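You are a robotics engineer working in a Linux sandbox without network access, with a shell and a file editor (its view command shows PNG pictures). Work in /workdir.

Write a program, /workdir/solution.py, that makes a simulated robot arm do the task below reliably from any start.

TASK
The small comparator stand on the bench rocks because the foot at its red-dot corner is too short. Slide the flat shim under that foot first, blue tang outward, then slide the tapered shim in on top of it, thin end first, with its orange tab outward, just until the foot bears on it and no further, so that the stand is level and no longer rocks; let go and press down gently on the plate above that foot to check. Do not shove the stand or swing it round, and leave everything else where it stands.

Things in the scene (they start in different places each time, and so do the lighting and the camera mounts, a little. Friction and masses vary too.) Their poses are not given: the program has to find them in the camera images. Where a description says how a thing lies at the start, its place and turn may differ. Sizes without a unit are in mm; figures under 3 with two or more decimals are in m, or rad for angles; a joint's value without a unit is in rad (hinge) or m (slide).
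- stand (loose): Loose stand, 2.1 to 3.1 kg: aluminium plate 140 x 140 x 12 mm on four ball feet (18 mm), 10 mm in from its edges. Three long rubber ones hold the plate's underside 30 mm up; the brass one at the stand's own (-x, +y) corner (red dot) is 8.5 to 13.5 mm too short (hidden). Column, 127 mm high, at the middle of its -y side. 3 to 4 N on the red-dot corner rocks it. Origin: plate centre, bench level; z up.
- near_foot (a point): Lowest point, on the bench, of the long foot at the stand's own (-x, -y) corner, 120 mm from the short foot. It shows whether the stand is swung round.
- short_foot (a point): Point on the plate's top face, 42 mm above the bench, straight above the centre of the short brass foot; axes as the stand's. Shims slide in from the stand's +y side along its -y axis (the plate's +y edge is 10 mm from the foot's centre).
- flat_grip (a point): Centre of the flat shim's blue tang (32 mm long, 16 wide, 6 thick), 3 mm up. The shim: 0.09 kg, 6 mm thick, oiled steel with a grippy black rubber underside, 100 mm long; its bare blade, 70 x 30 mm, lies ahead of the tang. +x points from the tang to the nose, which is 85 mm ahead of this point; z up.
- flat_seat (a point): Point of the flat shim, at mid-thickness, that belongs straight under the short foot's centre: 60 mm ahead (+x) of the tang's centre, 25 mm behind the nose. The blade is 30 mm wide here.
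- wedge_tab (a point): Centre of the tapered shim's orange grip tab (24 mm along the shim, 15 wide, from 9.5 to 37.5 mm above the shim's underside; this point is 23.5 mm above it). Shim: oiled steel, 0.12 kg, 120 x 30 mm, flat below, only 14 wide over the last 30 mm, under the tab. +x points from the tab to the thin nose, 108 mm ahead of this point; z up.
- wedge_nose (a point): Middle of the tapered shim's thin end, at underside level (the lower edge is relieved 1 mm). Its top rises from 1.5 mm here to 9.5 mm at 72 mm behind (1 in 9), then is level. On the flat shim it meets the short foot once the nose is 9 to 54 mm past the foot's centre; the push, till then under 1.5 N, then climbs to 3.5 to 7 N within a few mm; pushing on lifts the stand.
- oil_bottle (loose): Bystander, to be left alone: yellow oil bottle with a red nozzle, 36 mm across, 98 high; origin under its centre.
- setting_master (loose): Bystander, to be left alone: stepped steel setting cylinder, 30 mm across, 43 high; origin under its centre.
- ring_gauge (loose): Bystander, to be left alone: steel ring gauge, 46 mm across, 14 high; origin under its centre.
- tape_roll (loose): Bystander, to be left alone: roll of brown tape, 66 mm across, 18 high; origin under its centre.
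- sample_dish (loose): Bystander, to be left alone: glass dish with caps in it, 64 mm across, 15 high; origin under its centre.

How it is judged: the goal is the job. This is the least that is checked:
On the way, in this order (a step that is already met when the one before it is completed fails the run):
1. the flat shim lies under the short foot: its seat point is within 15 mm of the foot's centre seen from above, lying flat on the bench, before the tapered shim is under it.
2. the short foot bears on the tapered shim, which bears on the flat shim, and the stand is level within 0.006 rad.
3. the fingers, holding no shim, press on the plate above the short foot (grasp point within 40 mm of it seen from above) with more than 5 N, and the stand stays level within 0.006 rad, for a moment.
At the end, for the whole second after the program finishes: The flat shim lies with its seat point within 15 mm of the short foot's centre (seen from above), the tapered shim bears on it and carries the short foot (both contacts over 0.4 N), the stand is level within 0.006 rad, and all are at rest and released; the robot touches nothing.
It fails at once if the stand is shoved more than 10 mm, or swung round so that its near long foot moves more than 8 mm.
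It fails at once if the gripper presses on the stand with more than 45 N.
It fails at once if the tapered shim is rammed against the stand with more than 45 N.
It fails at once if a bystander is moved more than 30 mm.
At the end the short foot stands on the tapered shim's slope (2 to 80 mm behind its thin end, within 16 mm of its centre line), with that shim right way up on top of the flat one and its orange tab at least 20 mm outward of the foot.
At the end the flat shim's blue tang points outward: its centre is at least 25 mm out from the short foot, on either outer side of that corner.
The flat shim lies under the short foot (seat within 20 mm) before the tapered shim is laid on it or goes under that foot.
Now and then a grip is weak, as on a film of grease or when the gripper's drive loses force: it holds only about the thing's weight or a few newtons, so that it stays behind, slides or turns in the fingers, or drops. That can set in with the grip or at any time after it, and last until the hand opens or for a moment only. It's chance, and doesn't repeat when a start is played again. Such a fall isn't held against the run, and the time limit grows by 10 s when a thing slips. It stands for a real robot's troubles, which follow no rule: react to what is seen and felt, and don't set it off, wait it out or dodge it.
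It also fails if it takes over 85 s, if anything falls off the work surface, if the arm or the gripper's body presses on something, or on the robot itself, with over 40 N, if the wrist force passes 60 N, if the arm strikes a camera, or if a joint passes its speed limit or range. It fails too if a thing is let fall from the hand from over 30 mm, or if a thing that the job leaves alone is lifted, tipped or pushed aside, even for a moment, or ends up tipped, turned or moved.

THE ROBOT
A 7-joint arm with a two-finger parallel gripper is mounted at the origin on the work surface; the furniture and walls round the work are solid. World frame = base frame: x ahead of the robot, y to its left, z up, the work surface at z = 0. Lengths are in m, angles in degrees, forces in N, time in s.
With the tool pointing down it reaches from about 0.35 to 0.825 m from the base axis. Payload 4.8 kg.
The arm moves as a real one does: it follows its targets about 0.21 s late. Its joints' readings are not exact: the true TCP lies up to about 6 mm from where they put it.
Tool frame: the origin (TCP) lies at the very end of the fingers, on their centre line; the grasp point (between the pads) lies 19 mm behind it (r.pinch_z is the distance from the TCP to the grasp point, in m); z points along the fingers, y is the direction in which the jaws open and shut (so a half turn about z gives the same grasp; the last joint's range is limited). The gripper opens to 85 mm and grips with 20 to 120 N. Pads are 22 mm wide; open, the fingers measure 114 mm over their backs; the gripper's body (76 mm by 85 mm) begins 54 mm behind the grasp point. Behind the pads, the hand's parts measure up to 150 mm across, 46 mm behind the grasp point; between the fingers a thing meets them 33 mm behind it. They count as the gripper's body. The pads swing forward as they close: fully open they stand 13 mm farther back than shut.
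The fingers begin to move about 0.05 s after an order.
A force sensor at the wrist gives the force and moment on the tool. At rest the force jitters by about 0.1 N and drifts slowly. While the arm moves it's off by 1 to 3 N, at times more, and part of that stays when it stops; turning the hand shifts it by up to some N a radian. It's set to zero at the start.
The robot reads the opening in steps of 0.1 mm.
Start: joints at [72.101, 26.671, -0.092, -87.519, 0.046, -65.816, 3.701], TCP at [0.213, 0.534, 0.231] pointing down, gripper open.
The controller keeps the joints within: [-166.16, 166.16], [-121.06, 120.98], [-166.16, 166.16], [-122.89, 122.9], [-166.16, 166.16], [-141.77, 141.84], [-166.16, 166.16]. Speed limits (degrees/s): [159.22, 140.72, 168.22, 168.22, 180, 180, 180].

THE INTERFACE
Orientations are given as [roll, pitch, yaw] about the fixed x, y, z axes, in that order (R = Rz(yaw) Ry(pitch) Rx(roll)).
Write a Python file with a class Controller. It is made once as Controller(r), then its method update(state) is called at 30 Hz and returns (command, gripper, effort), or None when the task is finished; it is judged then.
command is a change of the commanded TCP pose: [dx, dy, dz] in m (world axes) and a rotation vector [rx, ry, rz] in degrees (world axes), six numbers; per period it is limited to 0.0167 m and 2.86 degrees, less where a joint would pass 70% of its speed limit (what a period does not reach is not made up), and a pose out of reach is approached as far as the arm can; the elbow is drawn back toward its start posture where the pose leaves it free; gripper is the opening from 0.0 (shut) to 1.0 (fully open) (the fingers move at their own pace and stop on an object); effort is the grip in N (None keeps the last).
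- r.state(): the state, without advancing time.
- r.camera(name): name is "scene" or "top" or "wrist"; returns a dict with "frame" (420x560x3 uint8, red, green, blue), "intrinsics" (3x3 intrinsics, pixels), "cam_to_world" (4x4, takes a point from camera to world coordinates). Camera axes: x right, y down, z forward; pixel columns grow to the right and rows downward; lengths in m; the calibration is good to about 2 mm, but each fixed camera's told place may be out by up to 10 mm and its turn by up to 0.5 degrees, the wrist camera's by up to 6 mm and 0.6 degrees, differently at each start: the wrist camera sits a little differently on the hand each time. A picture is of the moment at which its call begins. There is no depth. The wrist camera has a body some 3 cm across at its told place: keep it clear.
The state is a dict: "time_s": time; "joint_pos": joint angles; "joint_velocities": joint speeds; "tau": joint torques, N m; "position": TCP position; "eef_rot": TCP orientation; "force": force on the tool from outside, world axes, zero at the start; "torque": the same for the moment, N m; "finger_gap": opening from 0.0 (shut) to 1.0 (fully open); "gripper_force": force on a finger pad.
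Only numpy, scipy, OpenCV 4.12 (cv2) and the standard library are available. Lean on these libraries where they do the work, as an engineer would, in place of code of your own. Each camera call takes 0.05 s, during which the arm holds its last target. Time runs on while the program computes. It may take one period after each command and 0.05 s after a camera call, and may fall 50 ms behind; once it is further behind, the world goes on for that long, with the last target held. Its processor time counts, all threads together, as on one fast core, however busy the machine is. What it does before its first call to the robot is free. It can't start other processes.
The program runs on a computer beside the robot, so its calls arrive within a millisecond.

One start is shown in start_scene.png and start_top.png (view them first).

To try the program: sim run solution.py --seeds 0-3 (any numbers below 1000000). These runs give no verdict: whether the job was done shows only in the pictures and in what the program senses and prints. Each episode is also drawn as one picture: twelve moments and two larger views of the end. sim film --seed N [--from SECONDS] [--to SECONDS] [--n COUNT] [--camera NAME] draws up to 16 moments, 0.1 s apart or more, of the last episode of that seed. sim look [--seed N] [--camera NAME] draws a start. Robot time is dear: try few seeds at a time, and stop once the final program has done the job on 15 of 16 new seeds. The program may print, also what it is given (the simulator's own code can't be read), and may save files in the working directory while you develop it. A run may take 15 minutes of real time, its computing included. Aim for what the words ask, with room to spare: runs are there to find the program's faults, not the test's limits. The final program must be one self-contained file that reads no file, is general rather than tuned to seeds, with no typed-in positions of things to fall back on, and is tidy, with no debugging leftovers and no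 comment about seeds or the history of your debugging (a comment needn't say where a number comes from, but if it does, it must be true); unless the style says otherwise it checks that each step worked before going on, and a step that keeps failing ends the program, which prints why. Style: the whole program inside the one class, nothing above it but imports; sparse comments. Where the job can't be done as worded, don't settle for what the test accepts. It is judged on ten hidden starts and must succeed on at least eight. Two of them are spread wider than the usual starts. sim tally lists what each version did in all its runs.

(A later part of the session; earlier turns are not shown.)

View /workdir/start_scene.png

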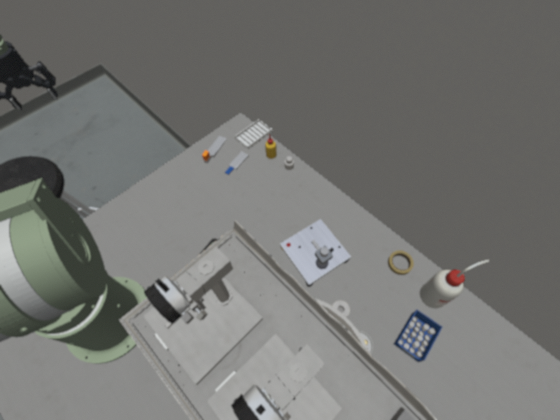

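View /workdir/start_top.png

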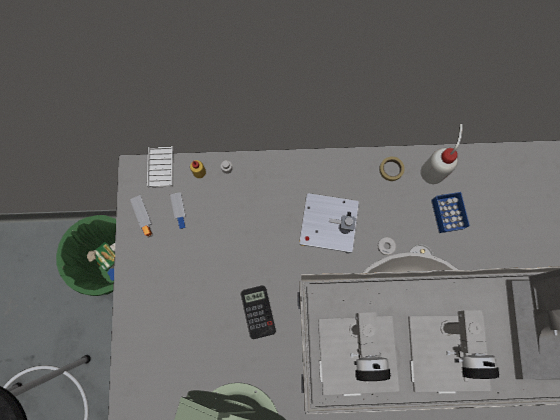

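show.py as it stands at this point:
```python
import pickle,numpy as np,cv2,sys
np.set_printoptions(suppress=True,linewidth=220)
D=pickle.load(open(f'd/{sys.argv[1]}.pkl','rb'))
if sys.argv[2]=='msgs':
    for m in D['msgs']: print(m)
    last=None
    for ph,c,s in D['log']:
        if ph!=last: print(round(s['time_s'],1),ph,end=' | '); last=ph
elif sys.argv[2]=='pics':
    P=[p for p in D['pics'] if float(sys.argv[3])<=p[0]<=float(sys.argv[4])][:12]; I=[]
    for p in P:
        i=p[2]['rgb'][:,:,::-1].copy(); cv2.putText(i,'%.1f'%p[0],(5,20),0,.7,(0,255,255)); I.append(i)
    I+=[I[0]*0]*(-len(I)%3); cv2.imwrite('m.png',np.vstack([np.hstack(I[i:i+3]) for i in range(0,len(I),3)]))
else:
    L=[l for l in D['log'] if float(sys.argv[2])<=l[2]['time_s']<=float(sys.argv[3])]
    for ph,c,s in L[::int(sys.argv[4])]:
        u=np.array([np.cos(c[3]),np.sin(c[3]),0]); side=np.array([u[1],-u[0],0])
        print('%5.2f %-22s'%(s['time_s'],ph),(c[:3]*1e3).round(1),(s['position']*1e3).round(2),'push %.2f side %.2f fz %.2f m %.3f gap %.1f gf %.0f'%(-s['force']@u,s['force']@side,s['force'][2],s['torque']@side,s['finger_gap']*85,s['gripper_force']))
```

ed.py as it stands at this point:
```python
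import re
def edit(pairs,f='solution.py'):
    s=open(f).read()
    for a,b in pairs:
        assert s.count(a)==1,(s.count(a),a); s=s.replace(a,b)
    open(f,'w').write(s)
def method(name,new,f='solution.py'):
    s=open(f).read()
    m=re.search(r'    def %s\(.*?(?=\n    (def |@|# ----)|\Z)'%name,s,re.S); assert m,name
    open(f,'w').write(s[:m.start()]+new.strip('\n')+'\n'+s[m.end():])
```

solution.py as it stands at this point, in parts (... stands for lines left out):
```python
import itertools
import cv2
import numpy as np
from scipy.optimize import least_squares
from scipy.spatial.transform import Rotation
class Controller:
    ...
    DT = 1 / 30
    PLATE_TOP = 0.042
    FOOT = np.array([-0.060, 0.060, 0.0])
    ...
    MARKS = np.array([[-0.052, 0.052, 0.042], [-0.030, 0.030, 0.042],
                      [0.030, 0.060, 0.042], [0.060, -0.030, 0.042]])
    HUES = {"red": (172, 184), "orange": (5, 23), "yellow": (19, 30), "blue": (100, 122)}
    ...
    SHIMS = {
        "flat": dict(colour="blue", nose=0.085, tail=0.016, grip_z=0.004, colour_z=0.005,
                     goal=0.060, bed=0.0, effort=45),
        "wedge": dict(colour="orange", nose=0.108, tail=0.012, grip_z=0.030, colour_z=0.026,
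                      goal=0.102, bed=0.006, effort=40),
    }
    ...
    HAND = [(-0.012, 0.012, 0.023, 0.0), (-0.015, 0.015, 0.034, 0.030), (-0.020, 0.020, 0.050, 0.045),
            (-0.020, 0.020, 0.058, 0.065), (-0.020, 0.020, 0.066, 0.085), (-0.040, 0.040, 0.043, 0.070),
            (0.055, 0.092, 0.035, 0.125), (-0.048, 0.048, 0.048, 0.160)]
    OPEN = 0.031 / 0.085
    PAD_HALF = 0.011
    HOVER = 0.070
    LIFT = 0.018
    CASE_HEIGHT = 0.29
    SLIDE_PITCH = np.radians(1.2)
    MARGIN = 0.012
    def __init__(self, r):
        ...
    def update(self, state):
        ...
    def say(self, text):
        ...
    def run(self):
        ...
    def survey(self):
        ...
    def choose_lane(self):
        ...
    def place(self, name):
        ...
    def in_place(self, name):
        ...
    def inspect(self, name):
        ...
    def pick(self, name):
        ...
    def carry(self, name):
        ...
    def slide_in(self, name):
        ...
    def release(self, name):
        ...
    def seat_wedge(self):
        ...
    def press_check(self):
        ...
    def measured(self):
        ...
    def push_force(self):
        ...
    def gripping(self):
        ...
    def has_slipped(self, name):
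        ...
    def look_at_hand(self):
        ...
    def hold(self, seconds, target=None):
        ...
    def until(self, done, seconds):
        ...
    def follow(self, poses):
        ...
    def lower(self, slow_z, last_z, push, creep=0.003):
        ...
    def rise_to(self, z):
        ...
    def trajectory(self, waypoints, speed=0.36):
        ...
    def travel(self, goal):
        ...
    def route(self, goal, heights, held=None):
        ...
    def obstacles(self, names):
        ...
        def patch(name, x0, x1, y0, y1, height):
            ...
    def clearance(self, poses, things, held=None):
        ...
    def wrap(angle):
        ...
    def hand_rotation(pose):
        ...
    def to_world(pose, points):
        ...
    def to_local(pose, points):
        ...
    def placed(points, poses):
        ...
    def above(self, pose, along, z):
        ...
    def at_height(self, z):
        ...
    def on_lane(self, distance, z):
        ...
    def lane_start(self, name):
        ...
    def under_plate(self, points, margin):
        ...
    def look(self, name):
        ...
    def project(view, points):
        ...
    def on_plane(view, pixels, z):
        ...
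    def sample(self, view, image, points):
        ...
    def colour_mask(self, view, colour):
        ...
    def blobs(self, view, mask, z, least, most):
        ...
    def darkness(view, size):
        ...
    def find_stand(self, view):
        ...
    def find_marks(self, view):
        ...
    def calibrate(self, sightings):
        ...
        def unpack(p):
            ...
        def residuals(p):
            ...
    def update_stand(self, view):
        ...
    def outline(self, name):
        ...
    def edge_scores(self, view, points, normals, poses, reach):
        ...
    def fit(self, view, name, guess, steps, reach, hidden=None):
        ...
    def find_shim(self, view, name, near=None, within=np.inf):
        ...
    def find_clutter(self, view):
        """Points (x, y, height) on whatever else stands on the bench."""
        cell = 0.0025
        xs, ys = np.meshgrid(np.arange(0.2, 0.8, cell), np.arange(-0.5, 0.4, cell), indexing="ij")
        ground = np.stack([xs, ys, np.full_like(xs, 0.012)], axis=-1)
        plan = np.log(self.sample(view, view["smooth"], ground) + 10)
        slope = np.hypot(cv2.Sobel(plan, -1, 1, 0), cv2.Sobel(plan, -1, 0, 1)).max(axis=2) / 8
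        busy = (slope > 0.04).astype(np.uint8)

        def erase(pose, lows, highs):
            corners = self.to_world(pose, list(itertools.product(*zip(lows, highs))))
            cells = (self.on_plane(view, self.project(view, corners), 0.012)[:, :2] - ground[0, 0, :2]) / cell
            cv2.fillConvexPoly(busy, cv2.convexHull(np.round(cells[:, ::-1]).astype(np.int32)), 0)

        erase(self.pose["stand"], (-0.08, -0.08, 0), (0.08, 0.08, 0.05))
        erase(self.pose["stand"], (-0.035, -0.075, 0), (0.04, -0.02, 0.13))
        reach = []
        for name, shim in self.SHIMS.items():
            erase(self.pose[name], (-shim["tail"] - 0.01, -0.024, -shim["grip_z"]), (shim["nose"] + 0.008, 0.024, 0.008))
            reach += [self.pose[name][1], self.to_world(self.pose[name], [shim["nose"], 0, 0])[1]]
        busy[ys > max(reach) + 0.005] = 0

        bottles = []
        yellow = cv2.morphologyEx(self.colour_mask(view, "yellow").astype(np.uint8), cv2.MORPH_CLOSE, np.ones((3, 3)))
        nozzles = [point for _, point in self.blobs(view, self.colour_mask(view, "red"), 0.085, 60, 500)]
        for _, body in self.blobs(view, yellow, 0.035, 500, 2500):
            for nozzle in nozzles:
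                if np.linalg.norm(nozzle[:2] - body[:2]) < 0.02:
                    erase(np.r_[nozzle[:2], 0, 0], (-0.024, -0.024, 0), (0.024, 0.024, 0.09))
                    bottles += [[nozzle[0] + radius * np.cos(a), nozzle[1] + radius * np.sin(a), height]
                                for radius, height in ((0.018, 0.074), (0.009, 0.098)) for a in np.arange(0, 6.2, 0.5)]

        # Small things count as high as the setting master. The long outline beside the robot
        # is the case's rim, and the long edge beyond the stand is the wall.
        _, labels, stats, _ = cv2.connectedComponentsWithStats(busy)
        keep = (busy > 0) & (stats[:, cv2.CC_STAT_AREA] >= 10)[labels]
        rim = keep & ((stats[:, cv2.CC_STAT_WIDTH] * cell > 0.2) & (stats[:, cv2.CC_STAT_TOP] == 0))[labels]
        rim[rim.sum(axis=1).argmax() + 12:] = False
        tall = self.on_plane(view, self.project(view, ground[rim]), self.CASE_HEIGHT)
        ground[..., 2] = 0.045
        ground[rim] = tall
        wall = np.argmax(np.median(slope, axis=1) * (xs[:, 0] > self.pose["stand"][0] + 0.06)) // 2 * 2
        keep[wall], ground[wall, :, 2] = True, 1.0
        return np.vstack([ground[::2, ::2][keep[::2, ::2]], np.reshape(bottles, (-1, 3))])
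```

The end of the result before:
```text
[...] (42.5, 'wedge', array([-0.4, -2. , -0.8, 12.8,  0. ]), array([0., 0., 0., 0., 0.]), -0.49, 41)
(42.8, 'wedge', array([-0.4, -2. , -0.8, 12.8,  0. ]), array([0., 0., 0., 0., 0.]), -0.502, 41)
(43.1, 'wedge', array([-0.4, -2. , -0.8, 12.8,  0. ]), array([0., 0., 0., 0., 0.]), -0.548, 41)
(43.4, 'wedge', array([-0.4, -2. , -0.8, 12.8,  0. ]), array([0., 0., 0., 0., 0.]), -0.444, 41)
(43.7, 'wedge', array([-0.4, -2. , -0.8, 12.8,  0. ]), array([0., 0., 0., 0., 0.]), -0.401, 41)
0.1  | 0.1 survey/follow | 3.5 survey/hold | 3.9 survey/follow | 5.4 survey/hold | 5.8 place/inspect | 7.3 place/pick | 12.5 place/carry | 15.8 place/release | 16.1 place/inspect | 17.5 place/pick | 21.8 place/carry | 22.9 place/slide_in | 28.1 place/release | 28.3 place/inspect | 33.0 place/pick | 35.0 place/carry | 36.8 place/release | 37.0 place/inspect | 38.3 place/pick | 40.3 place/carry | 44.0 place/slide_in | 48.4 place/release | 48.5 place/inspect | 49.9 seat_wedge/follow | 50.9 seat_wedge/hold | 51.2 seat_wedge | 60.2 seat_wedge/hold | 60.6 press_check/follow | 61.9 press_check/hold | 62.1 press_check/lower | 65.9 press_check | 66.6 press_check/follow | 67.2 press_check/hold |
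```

```bash
cd /workdir; python3 show.py 03a2822f 15.0 15.7 2; echo; python3 show.py 03a2822f 22.9 28.4 4; echo;python3 show.py 03a2822f 44 48.6 4; echo; python3 show.py 03a2822f 51 58.9 12; python3 show.py 03a2822f 59 60.8 2; python3 show.py 03a2822f 62 67 4; python3 show.py 03a2822f pics 29 40
```

View /workdir/m.png

View /workdir/pics/film_41_0.png

```text
15.00 place/carry            [551.9   6.8  23.8] [548.86  11.22  25.84] push -12.61 side -1.57 fz -1.17 m 0.398 gap 13.9 gf 44
15.07 place/carry            [553.2   4.8  23.8] [550.17   9.17  25.75] push -12.29 side -2.16 fz -0.55 m 0.402 gap 13.9 gf 44
15.13 place/carry            [554.4   2.9  23.8] [551.14   7.55  25.6 ] push -12.36 side -1.74 fz -0.99 m 0.395 gap 13.9 gf 44
15.20 place/carry            [555.5   1.3  23.8] [552.16   6.09  25.58] push -12.50 side -3.22 fz -0.82 m 0.395 gap 13.9 gf 44
15.32 place/carry            [556.4  -0.2  23.8] [554.26   3.77  25.72] push -12.57 side -3.06 fz -0.80 m 0.417 gap 13.7 gf 44
15.38 place/carry            [557.3  -1.5  23.8] [555.25   2.86  25.68] push -12.63 side -3.53 fz -1.05 m 0.401 gap 13.7 gf 21
15.45 place/carry            [558.   -2.5  23.8] [556.     2.37  25.62] push -11.85 side -3.55 fz 0.12 m 0.419 gap 5.6 gf 0
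15.52 place/carry            [558.   -2.5  23.8] [556.74   2.17  25.61] push -12.68 side -2.88 fz 0.01 m 0.423 gap 0.1 gf 0
15.58 place/carry            [558.   -2.5  23.8] [557.48   1.7   25.64] push -12.45 side -3.47 fz -0.13 m 0.404 gap 0.0 gf 0
15.65 place/carry            [558.   -2.5  23.8] [557.7    0.34  25.69] push -12.78 side -3.68 fz -0.22 m 0.449 gap 0.0 gf 0

22.90 place/slide_in         [559.6  -4.1  24.1] [558.02  -5.61  26.93] push -12.05 side -3.21 fz -0.75 m 0.385 gap 13.7 gf 44
23.03 place/slide_in         [559.6  -4.1  24.1] [558.24  -4.53  25.38] push -12.77 side -3.04 fz -0.90 m 0.417 gap 13.7 gf 44
23.17 place/slide_in         [559.6  -4.1  23.3] [558.52  -3.77  24.74] push -12.58 side -2.73 fz -1.05 m 0.409 gap 13.7 gf 44
23.30 place/slide_in         [559.6  -4.1  19.5] [561.97  -3.08  23.61] push -11.98 side -3.32 fz -0.66 m 0.375 gap 13.7 gf 44
23.43 place/slide_in         [559.6  -4.1  16.6] [561.46  -3.36  21.62] push -12.22 side -3.11 fz -0.74 m 0.412 gap 13.7 gf 44
23.57 place/slide_in         [559.6  -4.1  14.6] [560.69  -3.21  19.9 ] push -12.24 side -3.44 fz -1.09 m 0.419 gap 13.7 gf 44
23.70 place/slide_in         [559.6  -4.1  13.1] [561.43  -2.52  18.96] push -12.57 side -3.10 fz -0.57 m 0.415 gap 13.7 gf 44
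23.83 place/slide_in         [559.6  -4.1  12.1] [561.2   -2.23  16.92] push -12.10 side -3.49 fz -1.03 m 0.400 gap 13.7 gf 44
23.97 place/slide_in         [559.6  -4.1  11.4] [560.18  -3.1   14.05] push -12.29 side -3.21 fz -1.37 m 0.414 gap 13.7 gf 44
24.10 place/slide_in         [559.6  -4.1  10.9] [559.55  -3.39  12.13] push -12.21 side -3.36 fz -1.37 m 0.407 gap 13.7 gf 44
24.23 place/slide_in         [559.6  -4.1  10.5] [559.64  -3.54  11.58] push -12.20 side -3.50 fz -1.10 m 0.408 gap 13.7 gf 44
24.37 place/slide_in         [559.6  -4.1  10.1] [559.73  -3.6   11.22] push -12.22 side -3.46 fz -1.10 m 0.414 gap 13.7 gf 44
24.50 place/slide_in         [559.6  -4.1   9.7] [559.77  -3.63  10.87] push -12.48 side -3.45 fz -1.07 m 0.405 gap 13.7 gf 44
24.63 place/slide_in         [559.6  -4.1   9.3] [559.82  -3.65  10.54] push -12.20 side -3.26 fz -1.12 m 0.398 gap 13.7 gf 44
24.77 place/slide_in         [559.6  -4.1   8.9] [559.88  -3.66  10.23] push -12.37 side -3.13 fz -1.01 m 0.405 gap 13.7 gf 44
24.90 place/slide_in         [559.6  -4.1   8.5] [559.94  -3.66   9.93] push -12.28 side -3.15 fz -0.97 m 0.405 gap 13.7 gf 44
25.03 place/slide_in         [559.6  -4.1   8.1] [560.01  -3.66   9.65] push -12.20 side -3.21 fz -1.04 m 0.399 gap 13.7 gf 44
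25.17 place/slide_in         [559.6  -4.1   7.7] [560.09  -3.66   9.38] push -12.26 side -3.23 fz -1.06 m 0.398 gap 13.7 gf 44
25.30 place/slide_in         [559.6  -4.1   7.3] [559.9   -3.68   8.66] push -12.40 side -3.20 fz -0.99 m 0.405 gap 13.7 gf 44
25.43 place/slide_in         [559.6  -4.1   6.9] [559.69  -3.69   7.91] push -12.05 side -3.29 fz -0.58 m 0.390 gap 13.7 gf 44
25.57 place/slide_in         [559.6  -4.1   6.5] [559.72  -3.68   7.56] push -12.31 side -3.27 fz -0.63 m 0.441 gap 13.7 gf 44
25.70 place/slide_in         [559.6  -4.1   6.1] [559.78  -3.69   7.33] push -12.50 side -3.02 fz -0.06 m 0.480 gap 13.7 gf 44
25.83 place/slide_in         [559.6  -4.1   5.7] [559.88  -3.7    7.12] push -12.58 side -3.05 fz 0.09 m 0.517 gap 13.7 gf 44
25.97 place/slide_in         [559.6  -4.1   5.3] [559.96  -3.69   6.8 ] push -12.44 side -2.94 fz 0.54 m 0.502 gap 13.7 gf 44
26.10 place/slide_in         [559.6  -4.1   8.4] [559.85  -3.62   6.12] push -11.65 side -3.37 fz 1.03 m 0.382 gap 13.7 gf 44
26.23 place/slide_in         [559.6  -4.1   8.4] [559.85  -3.7    6.05] push -11.48 side -2.84 fz 1.79 m 0.348 gap 13.7 gf 44
26.37 place/slide_in         [559.2  -4.9   8.4] [559.86  -3.72   5.99] push -10.33 side -1.93 fz 7.50 m 0.093 gap 13.7 gf 45
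26.50 place/slide_in         [557.8  -7.3   8.3] [559.59  -4.05   6.05] push -10.95 side -3.29 fz 2.13 m 0.263 gap 13.7 gf 44
26.63 place/slide_in         [555.6 -11.    8.2] [557.77  -6.11   6.33] push -11.65 side -3.06 fz -0.01 m 0.401 gap 13.7 gf 44
26.77 place/slide_in         [552.8 -15.8   8. ] [555.48  -9.29   7.5 ] push -12.26 side -3.48 fz -0.83 m 0.398 gap 13.7 gf 44
26.90 place/slide_in         [549.6 -21.3   7.7] [552.41 -13.55   8.55] push -12.71 side -2.55 fz -1.21 m 0.425 gap 13.7 gf 44
27.03 place/slide_in         [546.2 -27.    7.5] [550.51 -18.75   8.71] push -12.25 side -3.37 fz -0.75 m 0.391 gap 13.7 gf 44
27.17 place/slide_in         [543.  -32.6   7.3] [547.55 -24.37   8.31] push -12.25 side -3.18 fz -0.90 m 0.382 gap 13.7 gf 44
27.30 place/slide_in         [540.2 -37.4   7.1] [544.48 -29.94   7.97] push -12.07 side -3.64 fz -1.59 m 0.388 gap 13.7 gf 44
27.43 place/slide_in         [537.9 -41.3   6.9] [541.73 -35.04   7.85] push -12.13 side -3.40 fz -0.49 m 0.396 gap 13.7 gf 44
27.57 place/slide_in         [536.5 -43.7   6.8] [539.42 -39.27   7.79] push -12.07 side -3.13 fz -0.56 m 0.410 gap 13.7 gf 44
27.70 place/slide_in         [536.  -44.7   6.7] [537.71 -42.31   7.68] push -12.21 side -3.15 fz -0.92 m 0.404 gap 13.7 gf 44
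27.83 place/slide_in         [536.  -44.7   6.7] [536.75 -43.87   7.55] push -12.31 side -3.03 fz -0.72 m 0.418 gap 13.7 gf 44
27.97 place/slide_in         [536.  -44.7   6.7] [536.4  -43.93   7.4 ] push -12.24 side -3.03 fz -0.59 m 0.399 gap 13.7 gf 44
28.10 place/release          [536.  -44.7   6.7] [536.28 -44.     7.33] push -12.12 side -3.30 fz -0.42 m 0.417 gap 13.7 gf 44
28.23 place/release          [536.  -44.7   6.7] [536.17 -44.07   7.34] push -12.36 side -2.99 fz -0.19 m 0.438 gap 29.4 gf 0
28.37 place/inspect          [536.  -44.7   9.2] [536.17 -44.15   7.42] push -12.36 side -2.91 fz -0.15 m 0.438 gap 31.0 gf 0

44.02 place/slide_in         [568.6  15.   46.8] [568.08  17.79  46.58] push -12.67 side -3.46 fz -0.91 m 0.399 gap 13.7 gf 41
44.15 place/slide_in         [568.6  15.   46.8] [569.67  17.83  45.58] push -11.93 side -3.17 fz -1.35 m 0.364 gap 13.7 gf 41
44.28 place/slide_in         [568.6  15.   45.4] [570.85  16.56  46.98] push -11.92 side -3.30 fz -1.60 m 0.398 gap 13.7 gf 41
44.42 place/slide_in         [568.6  15.   43.5] [569.92  15.46  48.42] push -12.56 side -2.87 fz -1.23 m 0.423 gap 13.7 gf 41
44.55 place/slide_in         [568.6  15.   42.1] [569.99  15.6   46.91] push -12.30 side -3.28 fz -1.30 m 0.391 gap 13.7 gf 41
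44.68 place/slide_in         [568.6  15.   41.2] [568.91  15.63  43.48] push -12.35 side -3.15 fz -1.19 m 0.402 gap 13.7 gf 41
44.82 place/slide_in         [568.6  15.   40.5] [568.1   15.4   41.18] push -12.34 side -3.18 fz -1.41 m 0.408 gap 13.7 gf 41
44.95 place/slide_in         [568.6  15.   40. ] [568.42  15.38  40.93] push -12.19 side -3.35 fz -1.54 m 0.405 gap 13.7 gf 41
45.08 place/slide_in         [568.6  15.   39.6] [568.92  15.45  41.22] push -12.45 side -3.35 fz -1.34 m 0.401 gap 13.7 gf 41
45.22 place/slide_in         [568.6  15.   39.2] [569.01  15.46  40.93] push -12.45 side -3.30 fz -1.32 m 0.416 gap 13.7 gf 41
45.35 place/slide_in         [568.6  15.   38.8] [568.82  15.42  40.18] push -12.50 side -3.29 fz -1.41 m 0.397 gap 13.7 gf 41
45.48 place/slide_in         [568.6  15.   38.4] [568.69  15.39  39.55] push -12.63 side -3.18 fz -1.39 m 0.409 gap 13.7 gf 41
45.62 place/slide_in         [568.6  15.   38. ] [568.72  15.39  39.18] push -12.51 side -3.25 fz -1.43 m 0.402 gap 13.7 gf 41
45.75 place/slide_in         [568.6  15.   37.6] [568.79  15.41  38.91] push -12.38 side -3.15 fz -1.40 m 0.411 gap 13.7 gf 41
45.88 place/slide_in         [568.6  15.   37.2] [568.81  15.41  38.54] push -12.48 side -3.15 fz -1.30 m 0.404 gap 13.7 gf 41
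46.02 place/slide_in         [568.6  15.   36.8] [568.78  15.41  38.09] push -12.26 side -3.29 fz -1.36 m 0.402 gap 13.7 gf 41
46.15 place/slide_in         [568.6  15.   36.4] [568.76  15.4   37.66] push -12.30 side -3.15 fz -1.28 m 0.399 gap 13.7 gf 41
46.28 place/slide_in         [568.6  15.   36. ] [568.77  15.41  37.26] push -12.35 side -3.30 fz -1.20 m 0.404 gap 13.7 gf 41
46.42 place/slide_in         [568.6  15.   35.6] [568.78  15.41  36.88] push -12.40 side -3.07 fz -1.52 m 0.406 gap 13.7 gf 41
46.55 place/slide_in         [568.6  15.   35.2] [568.78  15.41  36.49] push -12.30 side -3.22 fz -1.21 m 0.406 gap 13.7 gf 41
46.68 place/slide_in         [568.6  15.   34.8] [568.79  15.41  36.09] push -12.42 side -3.14 fz -1.13 m 0.422 gap 13.7 gf 41
46.82 place/slide_in         [568.6  15.   34.4] [568.82  15.42  35.71] push -12.08 side -3.14 fz -0.28 m 0.443 gap 13.7 gf 41
46.95 place/slide_in         [568.6  15.   37.5] [568.79  15.43  35.39] push -11.84 side -3.32 fz 0.14 m 0.454 gap 13.7 gf 41
47.08 place/slide_in         [568.6  15.   37.5] [569.08  15.31  36.39] push -12.33 side -3.04 fz -1.23 m 0.395 gap 13.7 gf 41
47.22 place/slide_in         [567.8  13.7  37.4] [569.78  15.36  38.06] push -11.87 side -3.15 fz -1.43 m 0.390 gap 13.7 gf 41
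47.35 place/slide_in         [565.6   9.9  37.2] [568.93  14.6   38.48] push -11.97 side -3.18 fz -1.23 m 0.382 gap 13.7 gf 41
47.48 place/slide_in         [562.6   4.7  36.8] [565.72  11.78  37.81] push -12.46 side -2.70 fz -1.36 m 0.410 gap 13.7 gf 41
47.62 place/slide_in         [559.3  -1.   36.4] [563.34   7.11  37.26] push -12.40 side -3.17 fz -1.44 m 0.391 gap 13.7 gf 41
47.75 place/slide_in         [556.5  -5.8  36.1] [560.57   1.72  37.19] push -11.99 side -2.91 fz -1.58 m 0.411 gap 13.7 gf 41
47.88 place/slide_in         [554.8  -8.7  35.9] [557.95  -3.24  37.18] push -11.39 side -3.28 fz -1.56 m 0.407 gap 13.7 gf 41
48.02 place/slide_in         [554.5  -9.2  35.8] [555.96  -6.72  36.97] push -11.92 side -3.43 fz -1.21 m 0.407 gap 13.7 gf 41
48.15 place/slide_in         [554.5  -9.2  35.8] [555.05  -8.16  36.67] push -12.52 side -3.22 fz -1.28 m 0.412 gap 13.7 gf 41
48.28 place/slide_in         [554.5  -9.2  35.8] [554.8   -8.41  36.4 ] push -12.44 side -3.06 fz -1.46 m 0.399 gap 13.7 gf 41
48.42 place/release          [554.5  -9.2  35.8] [554.68  -8.51  36.31] push -12.28 side -3.30 fz -0.10 m 0.436 gap 19.6 gf 0
48.55 place/inspect          [554.5  -9.2  36. ] [554.73  -8.65  36.46] push -12.40 side -3.20 fz 0.02 m 0.443 gap 31.0 gf 0

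51.00 seat_wedge/hold        [570.2  20.6  25.7] [570.3   22.68  27.72] push -12.28 side -3.19 fz -0.40 m 0.431 gap 0.0 gf 0
51.40 seat_wedge             [569.7  19.5  25.7] [569.99  21.36  25.68] push -12.43 side -3.10 fz -0.10 m 0.425 gap 0.0 gf 0
51.80 seat_wedge             [568.7  17.8  25.7] [568.7   18.96  25.23] push -12.29 side -3.41 fz 0.03 m 0.414 gap 0.0 gf 0
52.20 seat_wedge             [567.7  16.1  25.7] [568.42  17.33  26.5 ] push -12.40 side -3.10 fz -0.56 m 0.435 gap 0.0 gf 0
52.60 seat_wedge             [566.7  14.3  25.7] [567.37  15.58  26.39] push -12.45 side -3.30 fz -0.38 m 0.426 gap 0.0 gf 0
53.00 seat_wedge             [565.7  12.6  25.7] [566.42  13.91  26.4 ] push -11.87 side -3.24 fz 0.08 m 0.357 gap 0.0 gf 0
53.40 seat_wedge             [564.7  10.9  25.7] [565.4   12.11  26.4 ] push -11.88 side -3.27 fz -0.12 m 0.350 gap 0.0 gf 0
53.80 seat_wedge             [563.7   9.1  25.7] [564.41  10.37  26.4 ] push -12.03 side -3.04 fz -0.16 m 0.373 gap 0.0 gf 0
54.20 seat_wedge             [562.7   7.4  25.7] [563.42   8.64  26.4 ] push -12.05 side -3.30 fz 0.11 m 0.365 gap 0.0 gf 0
54.60 seat_wedge             [561.8   5.6  25.7] [562.43   6.9   26.4 ] push -11.92 side -3.14 fz -0.01 m 0.358 gap 0.0 gf 0
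55.00 seat_wedge             [560.8   3.9  25.7] [561.44   5.16  26.4 ] push -11.87 side -2.81 fz -0.14 m 0.362 gap 0.0 gf 0
55.40 seat_wedge             [559.8   2.2  25.7] [560.45   3.42  26.4 ] push -11.70 side -2.95 fz -0.07 m 0.358 gap 0.0 gf 0
55.80 seat_wedge             [558.8   0.4  25.7] [559.47   1.69  26.4 ] push -11.99 side -3.06 fz -0.29 m 0.367 gap 0.0 gf 0
56.20 seat_wedge             [557.8  -1.3  25.7] [558.49  -0.    26.4 ] push -12.20 side -3.18 fz -0.57 m 0.374 gap 0.0 gf 0
56.60 seat_wedge             [556.8  -3.   25.7] [557.53  -1.66  26.39] push -11.86 side -3.28 fz -0.18 m 0.359 gap 0.0 gf 0
57.00 seat_wedge             [555.8  -4.8  25.7] [556.58  -3.29  26.37] push -12.13 side -2.89 fz 0.40 m 0.361 gap 0.0 gf 0
57.40 seat_wedge             [554.8  -6.5  25.7] [555.63  -4.89  26.34] push -11.89 side -3.13 fz 0.12 m 0.347 gap 0.0 gf 0
57.80 seat_wedge             [553.8  -8.3  25.7] [554.69  -6.47  26.32] push -11.97 side -3.19 fz 0.47 m 0.345 gap 0.0 gf 0
58.20 seat_wedge             [552.9 -10.   25.7] [553.6   -9.14  26.45] push -12.10 side -3.02 fz 0.01 m 0.372 gap 0.0 gf 0
58.60 seat_wedge             [551.9 -11.7  25.7] [552.58 -10.54  26.43] push -11.66 side -3.01 fz 0.13 m 0.361 gap 0.0 gf 0
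59.00 seat_wedge             [550.9 -13.5  25.7] [551.52 -12.07  26.38] push -11.67 side -2.91 fz 0.08 m 0.348 gap 0.0 gf 0
59.07 seat_wedge             [550.7 -13.8  25.7] [551.36 -12.38  26.39] push -11.65 side -3.06 fz -0.10 m 0.355 gap 0.0 gf 0
59.13 seat_wedge             [550.5 -14.1  25.7] [551.2  -12.69  26.39] push -11.79 side -3.18 fz 0.02 m 0.355 gap 0.0 gf 0
59.20 seat_wedge             [550.4 -14.3  25.7] [551.03 -13.    26.39] push -11.53 side -3.06 fz -0.20 m 0.346 gap 0.0 gf 0
59.27 seat_wedge             [550.2 -14.6  25.7] [550.88 -13.31  26.39] push -11.68 side -3.03 fz -0.14 m 0.327 gap 0.0 gf 0
59.33 seat_wedge             [550.  -14.9  25.7] [550.72 -13.61  26.39] push -11.60 side -3.05 fz -0.50 m 0.314 gap 0.0 gf 0
59.40 seat_wedge             [549.9 -15.2  25.7] [550.57 -13.91  26.39] push -11.19 side -3.28 fz -0.33 m 0.300 gap 0.0 gf 0
59.47 seat_wedge             [549.7 -15.5  25.7] [550.41 -14.22  26.39] push -11.33 side -3.28 fz -0.36 m 0.277 gap 0.0 gf 0
59.53 seat_wedge             [549.6 -15.8  25.7] [550.26 -14.53  26.4 ] push -11.32 side -3.17 fz -0.64 m 0.257 gap 0.0 gf 0
59.60 seat_wedge             [549.4 -16.1  25.7] [550.1  -14.83  26.4 ] push -11.24 side -3.11 fz -0.31 m 0.225 gap 0.0 gf 0
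59.67 seat_wedge             [549.2 -16.4  25.7] [549.94 -15.14  26.41] push -10.91 side -3.07 fz -0.44 m 0.215 gap 0.0 gf 1
59.73 seat_wedge             [549.1 -16.7  25.7] [549.79 -15.45  26.42] push -10.85 side -3.27 fz -0.83 m 0.175 gap 0.0 gf 1
59.80 seat_wedge             [548.9 -17.   25.7] [549.63 -15.76  26.42] push -10.92 side -3.01 fz -0.83 m 0.163 gap 0.0 gf 1
59.87 seat_wedge             [548.7 -17.2  25.7] [549.47 -16.05  26.42] push -10.65 side -3.41 fz -0.77 m 0.152 gap 0.0 gf 1
59.93 seat_wedge             [548.6 -17.5  25.7] [549.27 -16.08  26.39] push -10.35 side -3.39 fz 0.28 m 0.093 gap 0.0 gf 1
60.00 seat_wedge             [548.4 -17.8  25.7] [549.14 -16.35  26.41] push -10.41 side -3.46 fz -0.55 m 0.098 gap 0.0 gf 1
60.07 seat_wedge             [548.2 -18.1  25.7] [548.96 -16.66  26.41] push -10.40 side -3.58 fz -0.89 m 0.063 gap 0.0 gf 1
60.13 seat_wedge             [548.1 -18.4  25.7] [548.78 -16.97  26.41] push -10.08 side -3.58 fz -0.71 m 0.044 gap 0.0 gf 1
60.20 seat_wedge             [547.9 -18.7  25.7] [548.62 -17.28  26.4 ] push -9.69 side -3.33 fz -0.36 m 0.008 gap 0.0 gf 1
60.27 seat_wedge/hold        [552.1 -11.2  25.7] [548.51 -17.49  26.41] push -10.52 side -3.42 fz -0.58 m 0.146 gap 0.0 gf 1
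60.33 seat_wedge/hold        [552.1 -11.2  25.7] [548.51 -17.49  26.41] push -10.52 side -3.53 fz -0.60 m 0.129 gap 0.0 gf 1
60.40 seat_wedge/hold        [552.1 -11.2  25.7] [548.5  -17.27  26.41] push -12.39 side -3.10 fz -0.22 m 0.426 gap 0.0 gf 0
60.47 seat_wedge/hold        [552.1 -11.2  25.7] [548.53 -16.29  26.41] push -12.26 side -2.98 fz -0.08 m 0.427 gap 0.0 gf 0
60.53 seat_wedge/hold        [552.1 -11.2  25.7] [549.06 -14.96  26.59] push -12.50 side -3.35 fz -0.23 m 0.432 gap 0.0 gf 0
60.60 press_check/follow     [552.1 -11.2  26.7] [550.45 -13.68  27.25] push -12.39 side -3.22 fz -0.06 m 0.427 gap 0.0 gf 0
60.67 press_check/follow     [552.1 -11.2  29.6] [551.68 -12.69  28.  ] push -12.24 side -3.27 fz -0.03 m 0.433 gap 0.0 gf 0
60.73 press_check/follow     [552.1 -11.2  34. ] [552.2  -12.    28.55] push -12.27 side -3.58 fz -0.02 m 0.428 gap 0.0 gf 0
60.80 press_check/follow     [552.1 -11.2  39.4] [551.47 -11.54  28.91] push -12.34 side -3.59 fz -0.11 m 0.417 gap 0.0 gf 0
62.00 press_check/hold       [ 504.9 -100.2   61.7] [508.  -95.8  63.4] push -12.36 side -3.36 fz -0.10 m 0.449 gap 0.0 gf 0
62.13 press_check/lower      [ 504.9 -100.2   61.5] [506.15 -98.39  62.8 ] push -12.33 side -3.26 fz 0.15 m 0.429 gap 0.0 gf 0
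62.27 press_check/lower      [ 504.9 -100.2   58.2] [506.07 -98.74  62.57] push -12.21 side -2.95 fz 0.19 m 0.432 gap 0.0 gf 0
62.40 press_check/lower      [ 504.9 -100.2   55.2] [506.78 -99.13  62.2 ] push -12.21 side -2.98 fz 0.44 m 0.428 gap 0.0 gf 0
62.53 press_check/lower      [ 504.9 -100.2   53. ] [506.83 -99.51  60.04] push -12.19 side -3.07 fz 0.38 m 0.436 gap 0.0 gf 0
62.67 press_check/lower      [ 504.9 -100.2   51.5] [505.66 -99.67  55.86] push -12.24 side -3.10 fz 0.04 m 0.431 gap 0.0 gf 0
62.80 press_check/lower      [ 504.9 -100.2   50.5] [504.73 -99.67  52.53] push -12.31 side -3.44 fz -0.11 m 0.425 gap 0.0 gf 0
62.93 press_check/lower      [ 504.9 -100.2   49.7] [504.8  -99.65  51.26] push -12.19 side -2.93 fz 0.02 m 0.425 gap 0.0 gf 0
63.07 press_check/lower      [ 504.9 -100.2   49.2] [505.25 -99.64  50.99] push -12.20 side -2.94 fz 0.23 m 0.422 gap 0.0 gf 0
63.20 press_check/lower      [ 504.9 -100.2   48.8] [ 505.25 -100.14   50.65] push -12.35 side -3.08 fz 0.27 m 0.423 gap 0.0 gf 0
63.33 press_check/lower      [ 504.9 -100.2   48.5] [ 505.09 -100.19   49.94] push -12.29 side -3.23 fz -0.00 m 0.431 gap 0.0 gf 0
63.47 press_check/lower      [ 504.9 -100.2   48.3] [ 504.98 -100.12   49.34] push -12.00 side -2.90 fz 0.10 m 0.424 gap 0.0 gf 0
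63.60 press_check/lower      [ 504.9 -100.2   48. ] [ 505.01 -100.07   49.02] push -12.36 side -3.17 fz 0.22 m 0.423 gap 0.0 gf 0
63.73 press_check/lower      [ 504.9 -100.2   47.7] [ 505.04 -100.18   48.84] push -12.21 side -3.25 fz 0.01 m 0.421 gap 0.0 gf 0
63.87 press_check/lower      [ 504.9 -100.2   47.5] [ 504.93 -100.61   48.65] push -12.39 side -3.29 fz -0.14 m 0.434 gap 0.0 gf 0
64.00 press_check/lower      [ 504.9 -100.2   47.2] [ 504.93 -100.58   48.33] push -12.41 side -3.20 fz 0.11 m 0.431 gap 0.0 gf 0
64.13 press_check/lower      [ 504.9 -100.2   46.9] [ 504.94 -100.53   48.01] push -12.15 side -2.98 fz 0.09 m 0.427 gap 0.0 gf 0
64.27 press_check/lower      [ 504.9 -100.2   46.7] [ 504.97 -100.49   47.72] push -12.38 side -3.06 fz 0.15 m 0.441 gap 0.0 gf 0
64.40 press_check/lower      [ 504.9 -100.2   46.4] [ 505.01 -100.45   47.45] push -12.40 side -3.10 fz 0.26 m 0.428 gap 0.0 gf 0
64.53 press_check/lower      [ 504.9 -100.2   46.1] [ 504.88 -100.93   47.27] push -12.66 side -3.19 fz 0.40 m 0.447 gap 0.0 gf 0
64.67 press_check/lower      [ 504.9 -100.2   45.9] [ 505.   -100.39   47.01] push -12.43 side -3.01 fz 0.29 m 0.426 gap 0.0 gf 0
64.80 press_check/lower      [ 504.9 -100.2   45.6] [505.11 -99.95  46.73] push -12.35 side -3.18 fz 0.17 m 0.429 gap 0.0 gf 0
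64.93 press_check/lower      [ 504.9 -100.2   45.3] [505.17 -99.8   46.45] push -12.24 side -3.18 fz 0.18 m 0.419 gap 0.0 gf 0
65.07 press_check/lower      [ 504.9 -100.2   45.1] [505.21 -99.73  46.18] push -12.50 side -3.25 fz 0.04 m 0.422 gap 0.0 gf 0
65.20 press_check/lower      [ 504.9 -100.2   44.8] [505.26 -99.67  45.91] push -12.37 side -3.31 fz 0.03 m 0.422 gap 0.0 gf 0
65.33 press_check/lower      [ 504.9 -100.2   44.5] [505.3  -99.6   45.64] push -12.36 side -3.12 fz 0.12 m 0.427 gap 0.0 gf 0
65.47 press_check/lower      [ 504.9 -100.2   44.3] [505.25 -99.84  45.42] push -12.19 side -3.13 fz -0.02 m 0.429 gap 0.0 gf 0
65.60 press_check/lower      [ 504.9 -100.2   44. ] [ 505.22 -100.04   45.2 ] push -12.28 side -3.18 fz 0.15 m 0.426 gap 0.0 gf 0
65.73 press_check/lower      [ 504.9 -100.2   43.7] [505.26 -99.98  44.93] push -12.15 side -3.31 fz 0.15 m 0.422 gap 0.0 gf 0
65.87 press_check            [ 504.9 -100.2   43.5] [504.73 -99.87  44.43] push -11.54 side -4.18 fz 5.28 m 0.250 gap 0.0 gf 3
66.00 press_check            [ 504.9 -100.2   43.5] [504.71 -99.83  44.35] push -11.89 side -5.17 fz 7.46 m 0.302 gap 0.0 gf 4
66.13 press_check            [ 504.9 -100.2   43.4] [504.71 -99.81  44.31] push -12.04 side -5.33 fz 8.65 m 0.365 gap 0.0 gf 4
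66.27 press_check            [ 504.9 -100.2   43.5] [504.7  -99.79  44.29] push -12.55 side -5.75 fz 9.50 m 0.443 gap 0.0 gf 5
66.40 press_check            [ 504.9 -100.2   43.5] [504.7  -99.78  44.28] push -12.98 side -6.06 fz 9.75 m 0.540 gap 0.0 gf 5
66.53 press_check            [ 504.9 -100.2   43.5] [504.68 -99.83  44.3 ] push -10.43 side -5.63 fz 9.20 m 0.028 gap 0.0 gf 5
66.67 press_check/follow     [ 504.9 -100.2   47.4] [504.67 -99.84  44.32] push -10.89 side -6.01 fz 8.22 m 0.081 gap 0.0 gf 4
66.80 press_check/follow     [ 504.9 -100.2   57.3] [504.63 -99.87  44.38] push -9.70 side -6.05 fz 5.53 m -0.113 gap 0.0 gf 3
66.93 press_check/follow     [ 504.9 -100.2   69.2] [500.04 -99.26  47.67] push -11.89 side -2.97 fz -0.57 m 0.425 gap 0.0 gf 0
```

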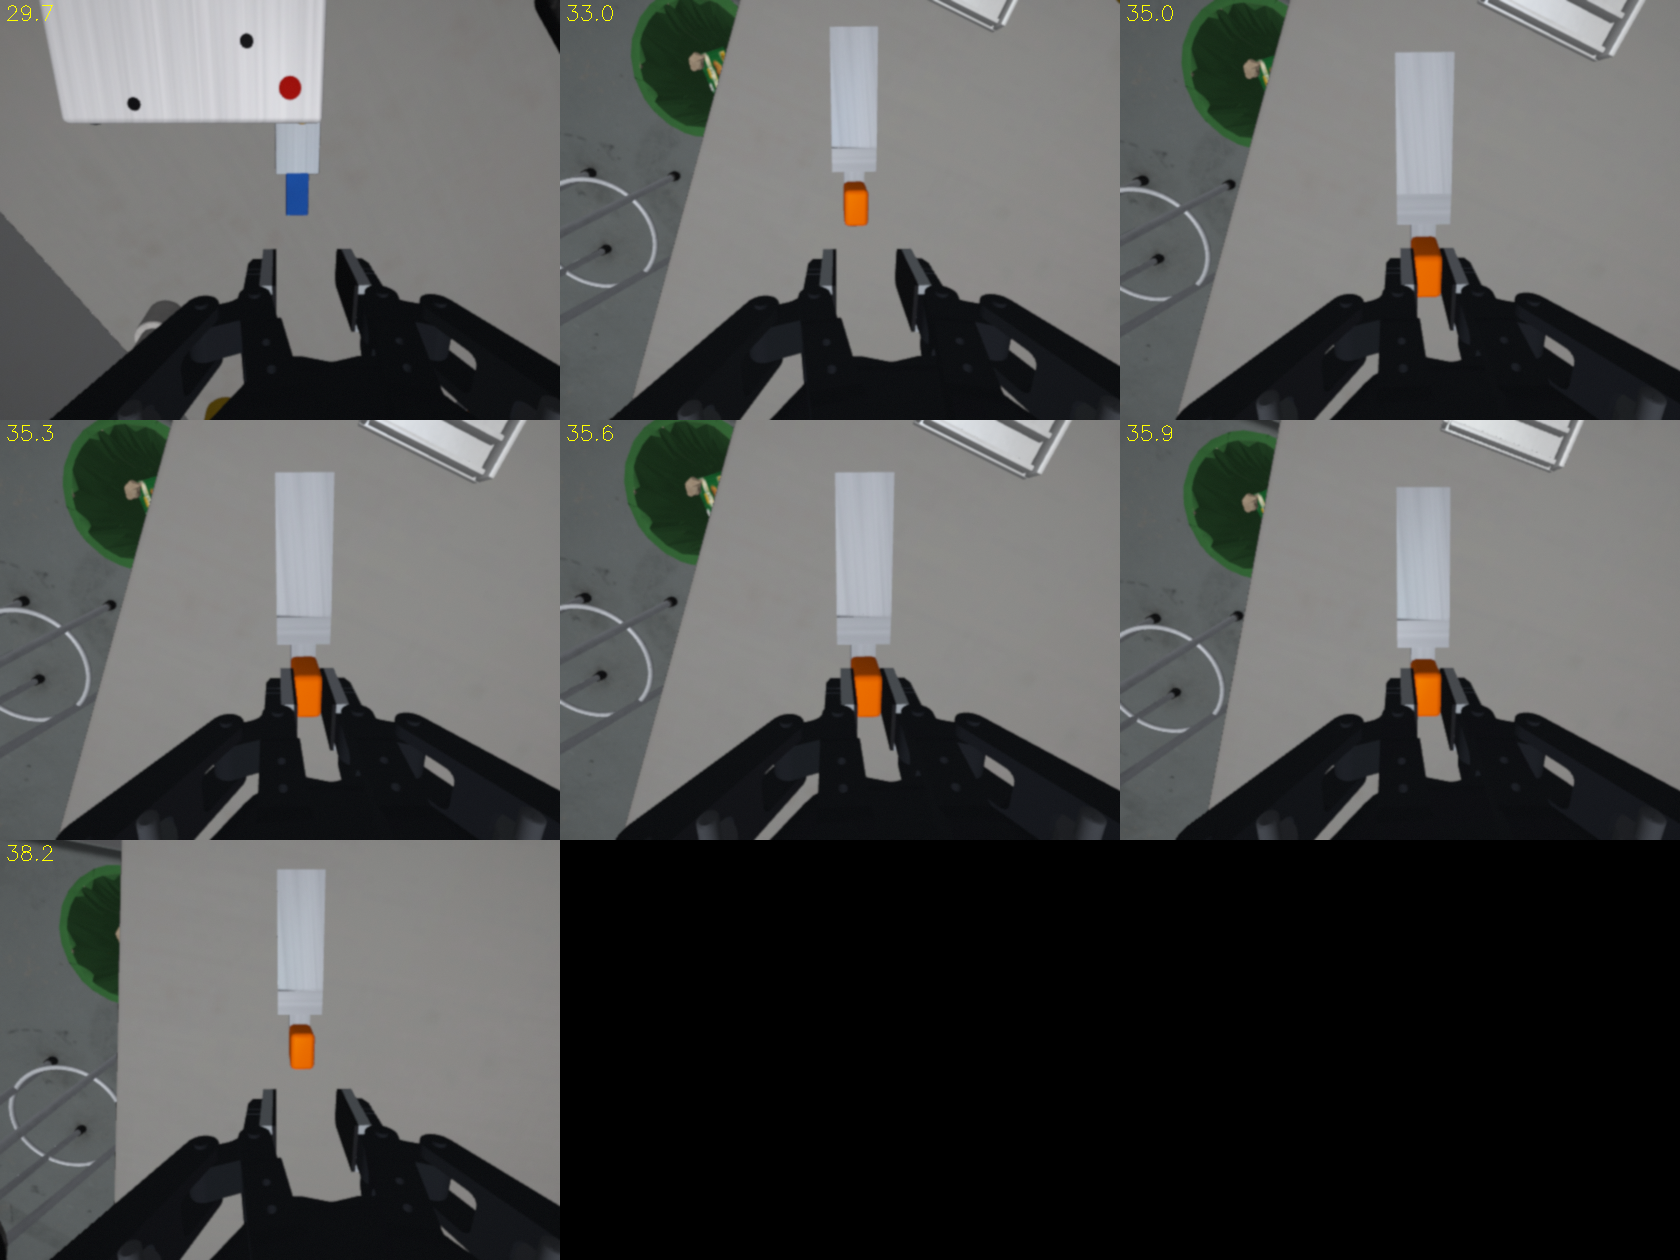

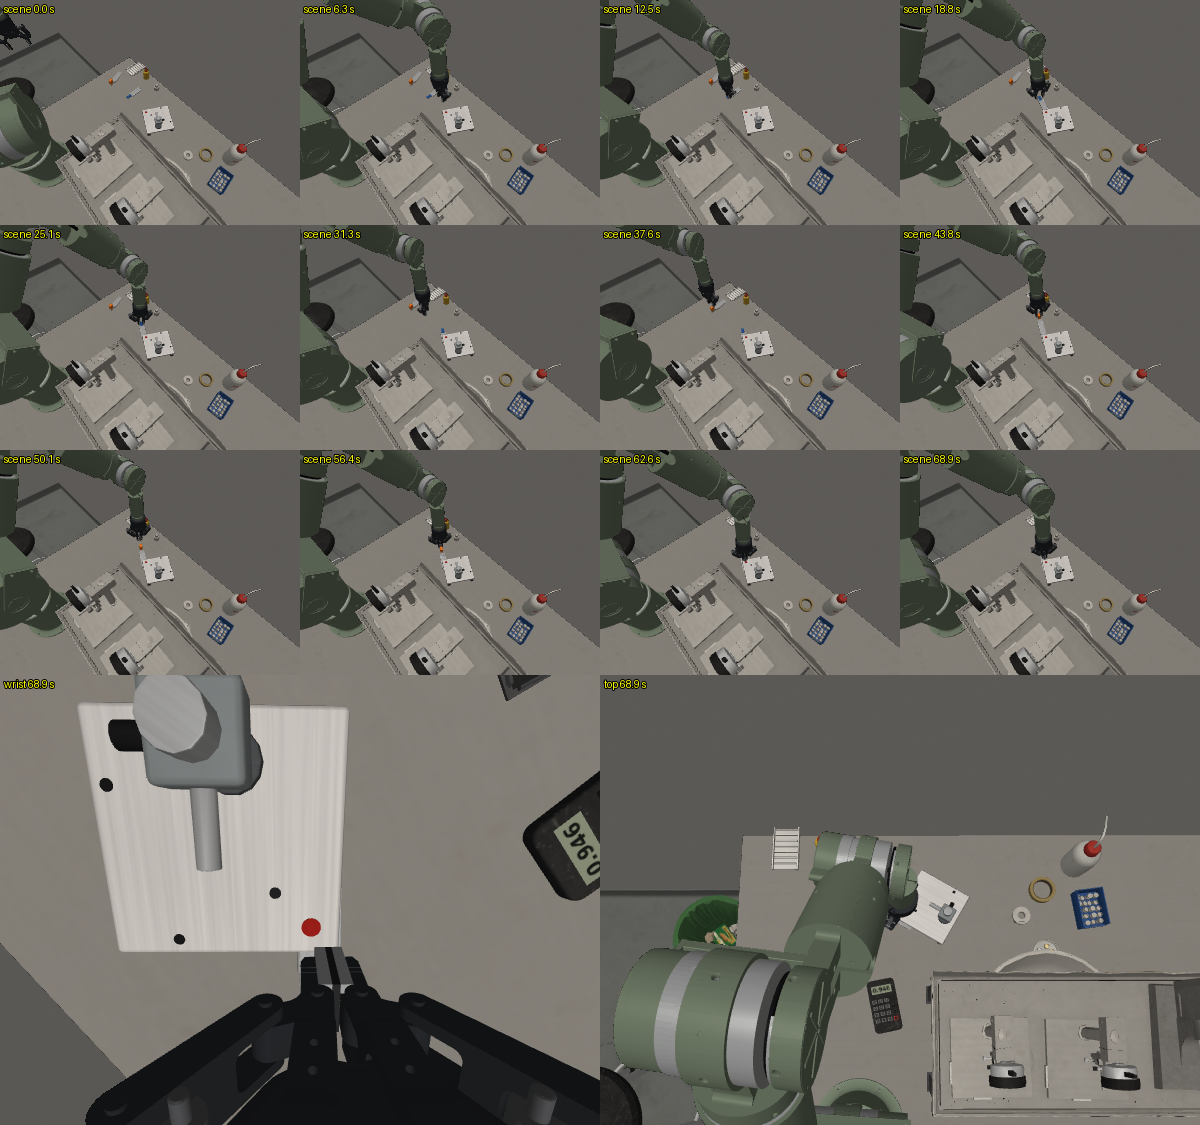

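```bash
cd /workdir; python3 - <<'E'
from ed import *
edit([("(stats[:, cv2.CC_STAT_TOP] == 0))[labels]","near)[labels]"),
("        rim = keep &",'        near = xs[stats[:, cv2.CC_STAT_TOP], 0] < self.pose["stand"][0] - 0.1\n        rim = keep &')])
E
cat > tilttail.py <<'E'

_Dev=Controller
class Controller(_Dev):
    EXTRA=0
    def observe(s,tag):
        back=s.cmd.copy()
        q=np.r_[s.to_world(s.pose['stand'],[-.03,.055,0])[:2],.095,s.pose['stand'][3]-np.pi/2,0]
        yield from s.follow(s.trajectory([s.at_height(.095),q])); yield from s.hold(.9)
        v=s.look('wrist'); O=[]
        for z,(x0,x1,y0,y1) in ((.127,(-.02,.02,-.07,-.03)),(.042,(-.062,-.02,.02,.062))):
            xs,ys=np.meshgrid(np.arange(x0,x1,.0002),np.arange(y0,y1,.0002))
            if not hasattr(s,'st0'): s.st0=s.pose['stand'].copy()
            P=s.to_world(s.st0,np.stack([xs,ys,xs*0+z],-1).reshape(-1,3)).reshape(*xs.shape,3)
            O.append(s.sample(v,v['smooth'],P).mean(2).astype(np.float32))
        if not hasattr(s,'ref'): s.ref=O; s.obs=[]
        s.obs.append((tag,O)); pickle.dump(s.obs,open(f'd/obs{s.id}.pkl','wb'))
    def run(s):
        yield from s.survey(); s.choose_lane()
        yield from s.place('flat'); yield from s.place('wedge')
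        yield from s.observe('free')
        yield from s.inspect('wedge')
        yield from s.seat_wedge(); yield from s.observe('seated')
        print((yield from s.press_check())); yield from s.observe('pressed')
        for k in range(s.EXTRA):
            pose=s.pose['wedge']; z=s.bench_z+.022
            yield from s.follow(s.trajectory([s.above(pose,-.029,.06),s.above(pose,-.029,z)],.2)); yield from s.hold(.3)
            F=[]
            for a in np.arange(-.029,-.020,.005/30):
                yield s.above(pose,a,z); F.append(s.push_force())
            yield from s.hold(.3); print('push',(np.array(F[::4])-np.median(F[:15])).round(1))
            s.pose['wedge']=s.above(pose,.003,pose[2])
            yield from s.hold(.35,s.above(pose,-.027,z)); yield from s.observe('+3')
E
cat > tilt.py <<'E'
import pickle,sys,cv2,numpy as np
for id in sys.argv[1:]:
  obs=pickle.load(open(f'd/obs{id}.pkl','rb')); ref=obs[0][1]
  for tag,O in obs[1:]:
    sh=[]
    for k,(a,b) in enumerate(zip(ref,O)):
        m=np.zeros(a.shape,np.uint8)
        if k==0:
            m[:]=1
        else: m[:]=1
        W=np.eye(2,3,dtype=np.float32); _,W=cv2.findTransformECC(a,b,W,cv2.MOTION_TRANSLATION,(3,100,1e-7),m,5); sh.append(W[:,2]*.2)
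    t=(sh[0]-sh[1])/85; print(id,tag,'top',sh[0].round(3),'plate',sh[1].round(3),'tilt',t.round(4),np.linalg.norm(t).round(4))
  cv2.imwrite('m.png',np.vstack([np.hstack([cv2.resize(O[k],(300,300)) for _,O in obs]) for k in (0,1)]))
E
cat solution.py devtail.py tilttail.py | sed 's/EXTRA=0/EXTRA=3/' > dev.py; sim run dev.py --seeds 1 | tee o.txt; python3 tilt.py $(awk '/ id /{print $2}' o.txt)
```

View /workdir/m.png

```text
seed 1: ran (76.77 s)
  peaks (forces smoothed over 0.04 s; joint_speed as a share of its limit): {'wrist_N': 47.0, 'joint_speed': 0.38}
  printed:
    id 039fdc1d
    fix [ 5.  -3.5  3.3] [ 0.05 -0.11 -0.04] [[0, 1, 2, 3], [0, 1, 2, 3]] stand [ 0.5065 -0.2016  0.      0.1283  0.    ]
      5.7 s  way in: 0 degrees off the stand's +y side
     19.6 s  flat: nose touch 0.004933269489740048 vs 0.007426110148352124
     23.3 s  flat: foot 59.9 mm ahead of the grip, -0.6 mm off the centre line
     31.3 s  wedge: nose touch 0.03567671924100651 vs 0.036637084657173496
     34.2 s  wedge: foot 102.9 mm ahead of the grip, -0.7 mm off the centre line
     44.1 s  the foot bears with the wedge's nose 19 mm past it
     52.3 s  pressed with 14.5 N, the plate gave 0.32 mm
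    True
    push [-0.4  0.   0.  -0.1  0.2  0.1  0.1  0.2  0.   0.1  0.2 -0.1  2.5  3.2]
    push [-0.   0.2  0.  -0.2 -0.2 -0.2 -0.1 -0.1 -0.1 -0.   0.1  2.4  4.4  4.6]
    push [-0.1 -0.   0.1 -0.1  0.  -0.1 -0.1  0.1  0.1  0.   0.2  5.1  5.4  6. ]
seed 1 drawn, picture: /workdir/pics/film_42_1.png
1 run
039fdc1d seated top [ 0.329 -0.286] plate [ 0.12  -0.082] tilt [ 0.0025 -0.0024] 0.0034
039fdc1d pressed top [ 0.161 -0.229] plate [ 0.125 -0.096] tilt [ 0.0004 -0.0016] 0.0016
039fdc1d +3 top [ 0.268 -0.396] plate [ 0.139 -0.113] tilt [ 0.0015 -0.0033] 0.0037
039fdc1d +3 top [ 0.355 -0.517] plate [ 0.139 -0.134] tilt [ 0.0025 -0.0045] 0.0052
039fdc1d +3 top [ 0.443 -0.755] plate [-0.004 -0.29 ] tilt [ 0.0053 -0.0055] 0.0076
[ WARN:0@0.313] global loadsave.cpp:1063 imwrite_ Unsupported depth image for selected encoder is fallbacked to CV_8U.
```

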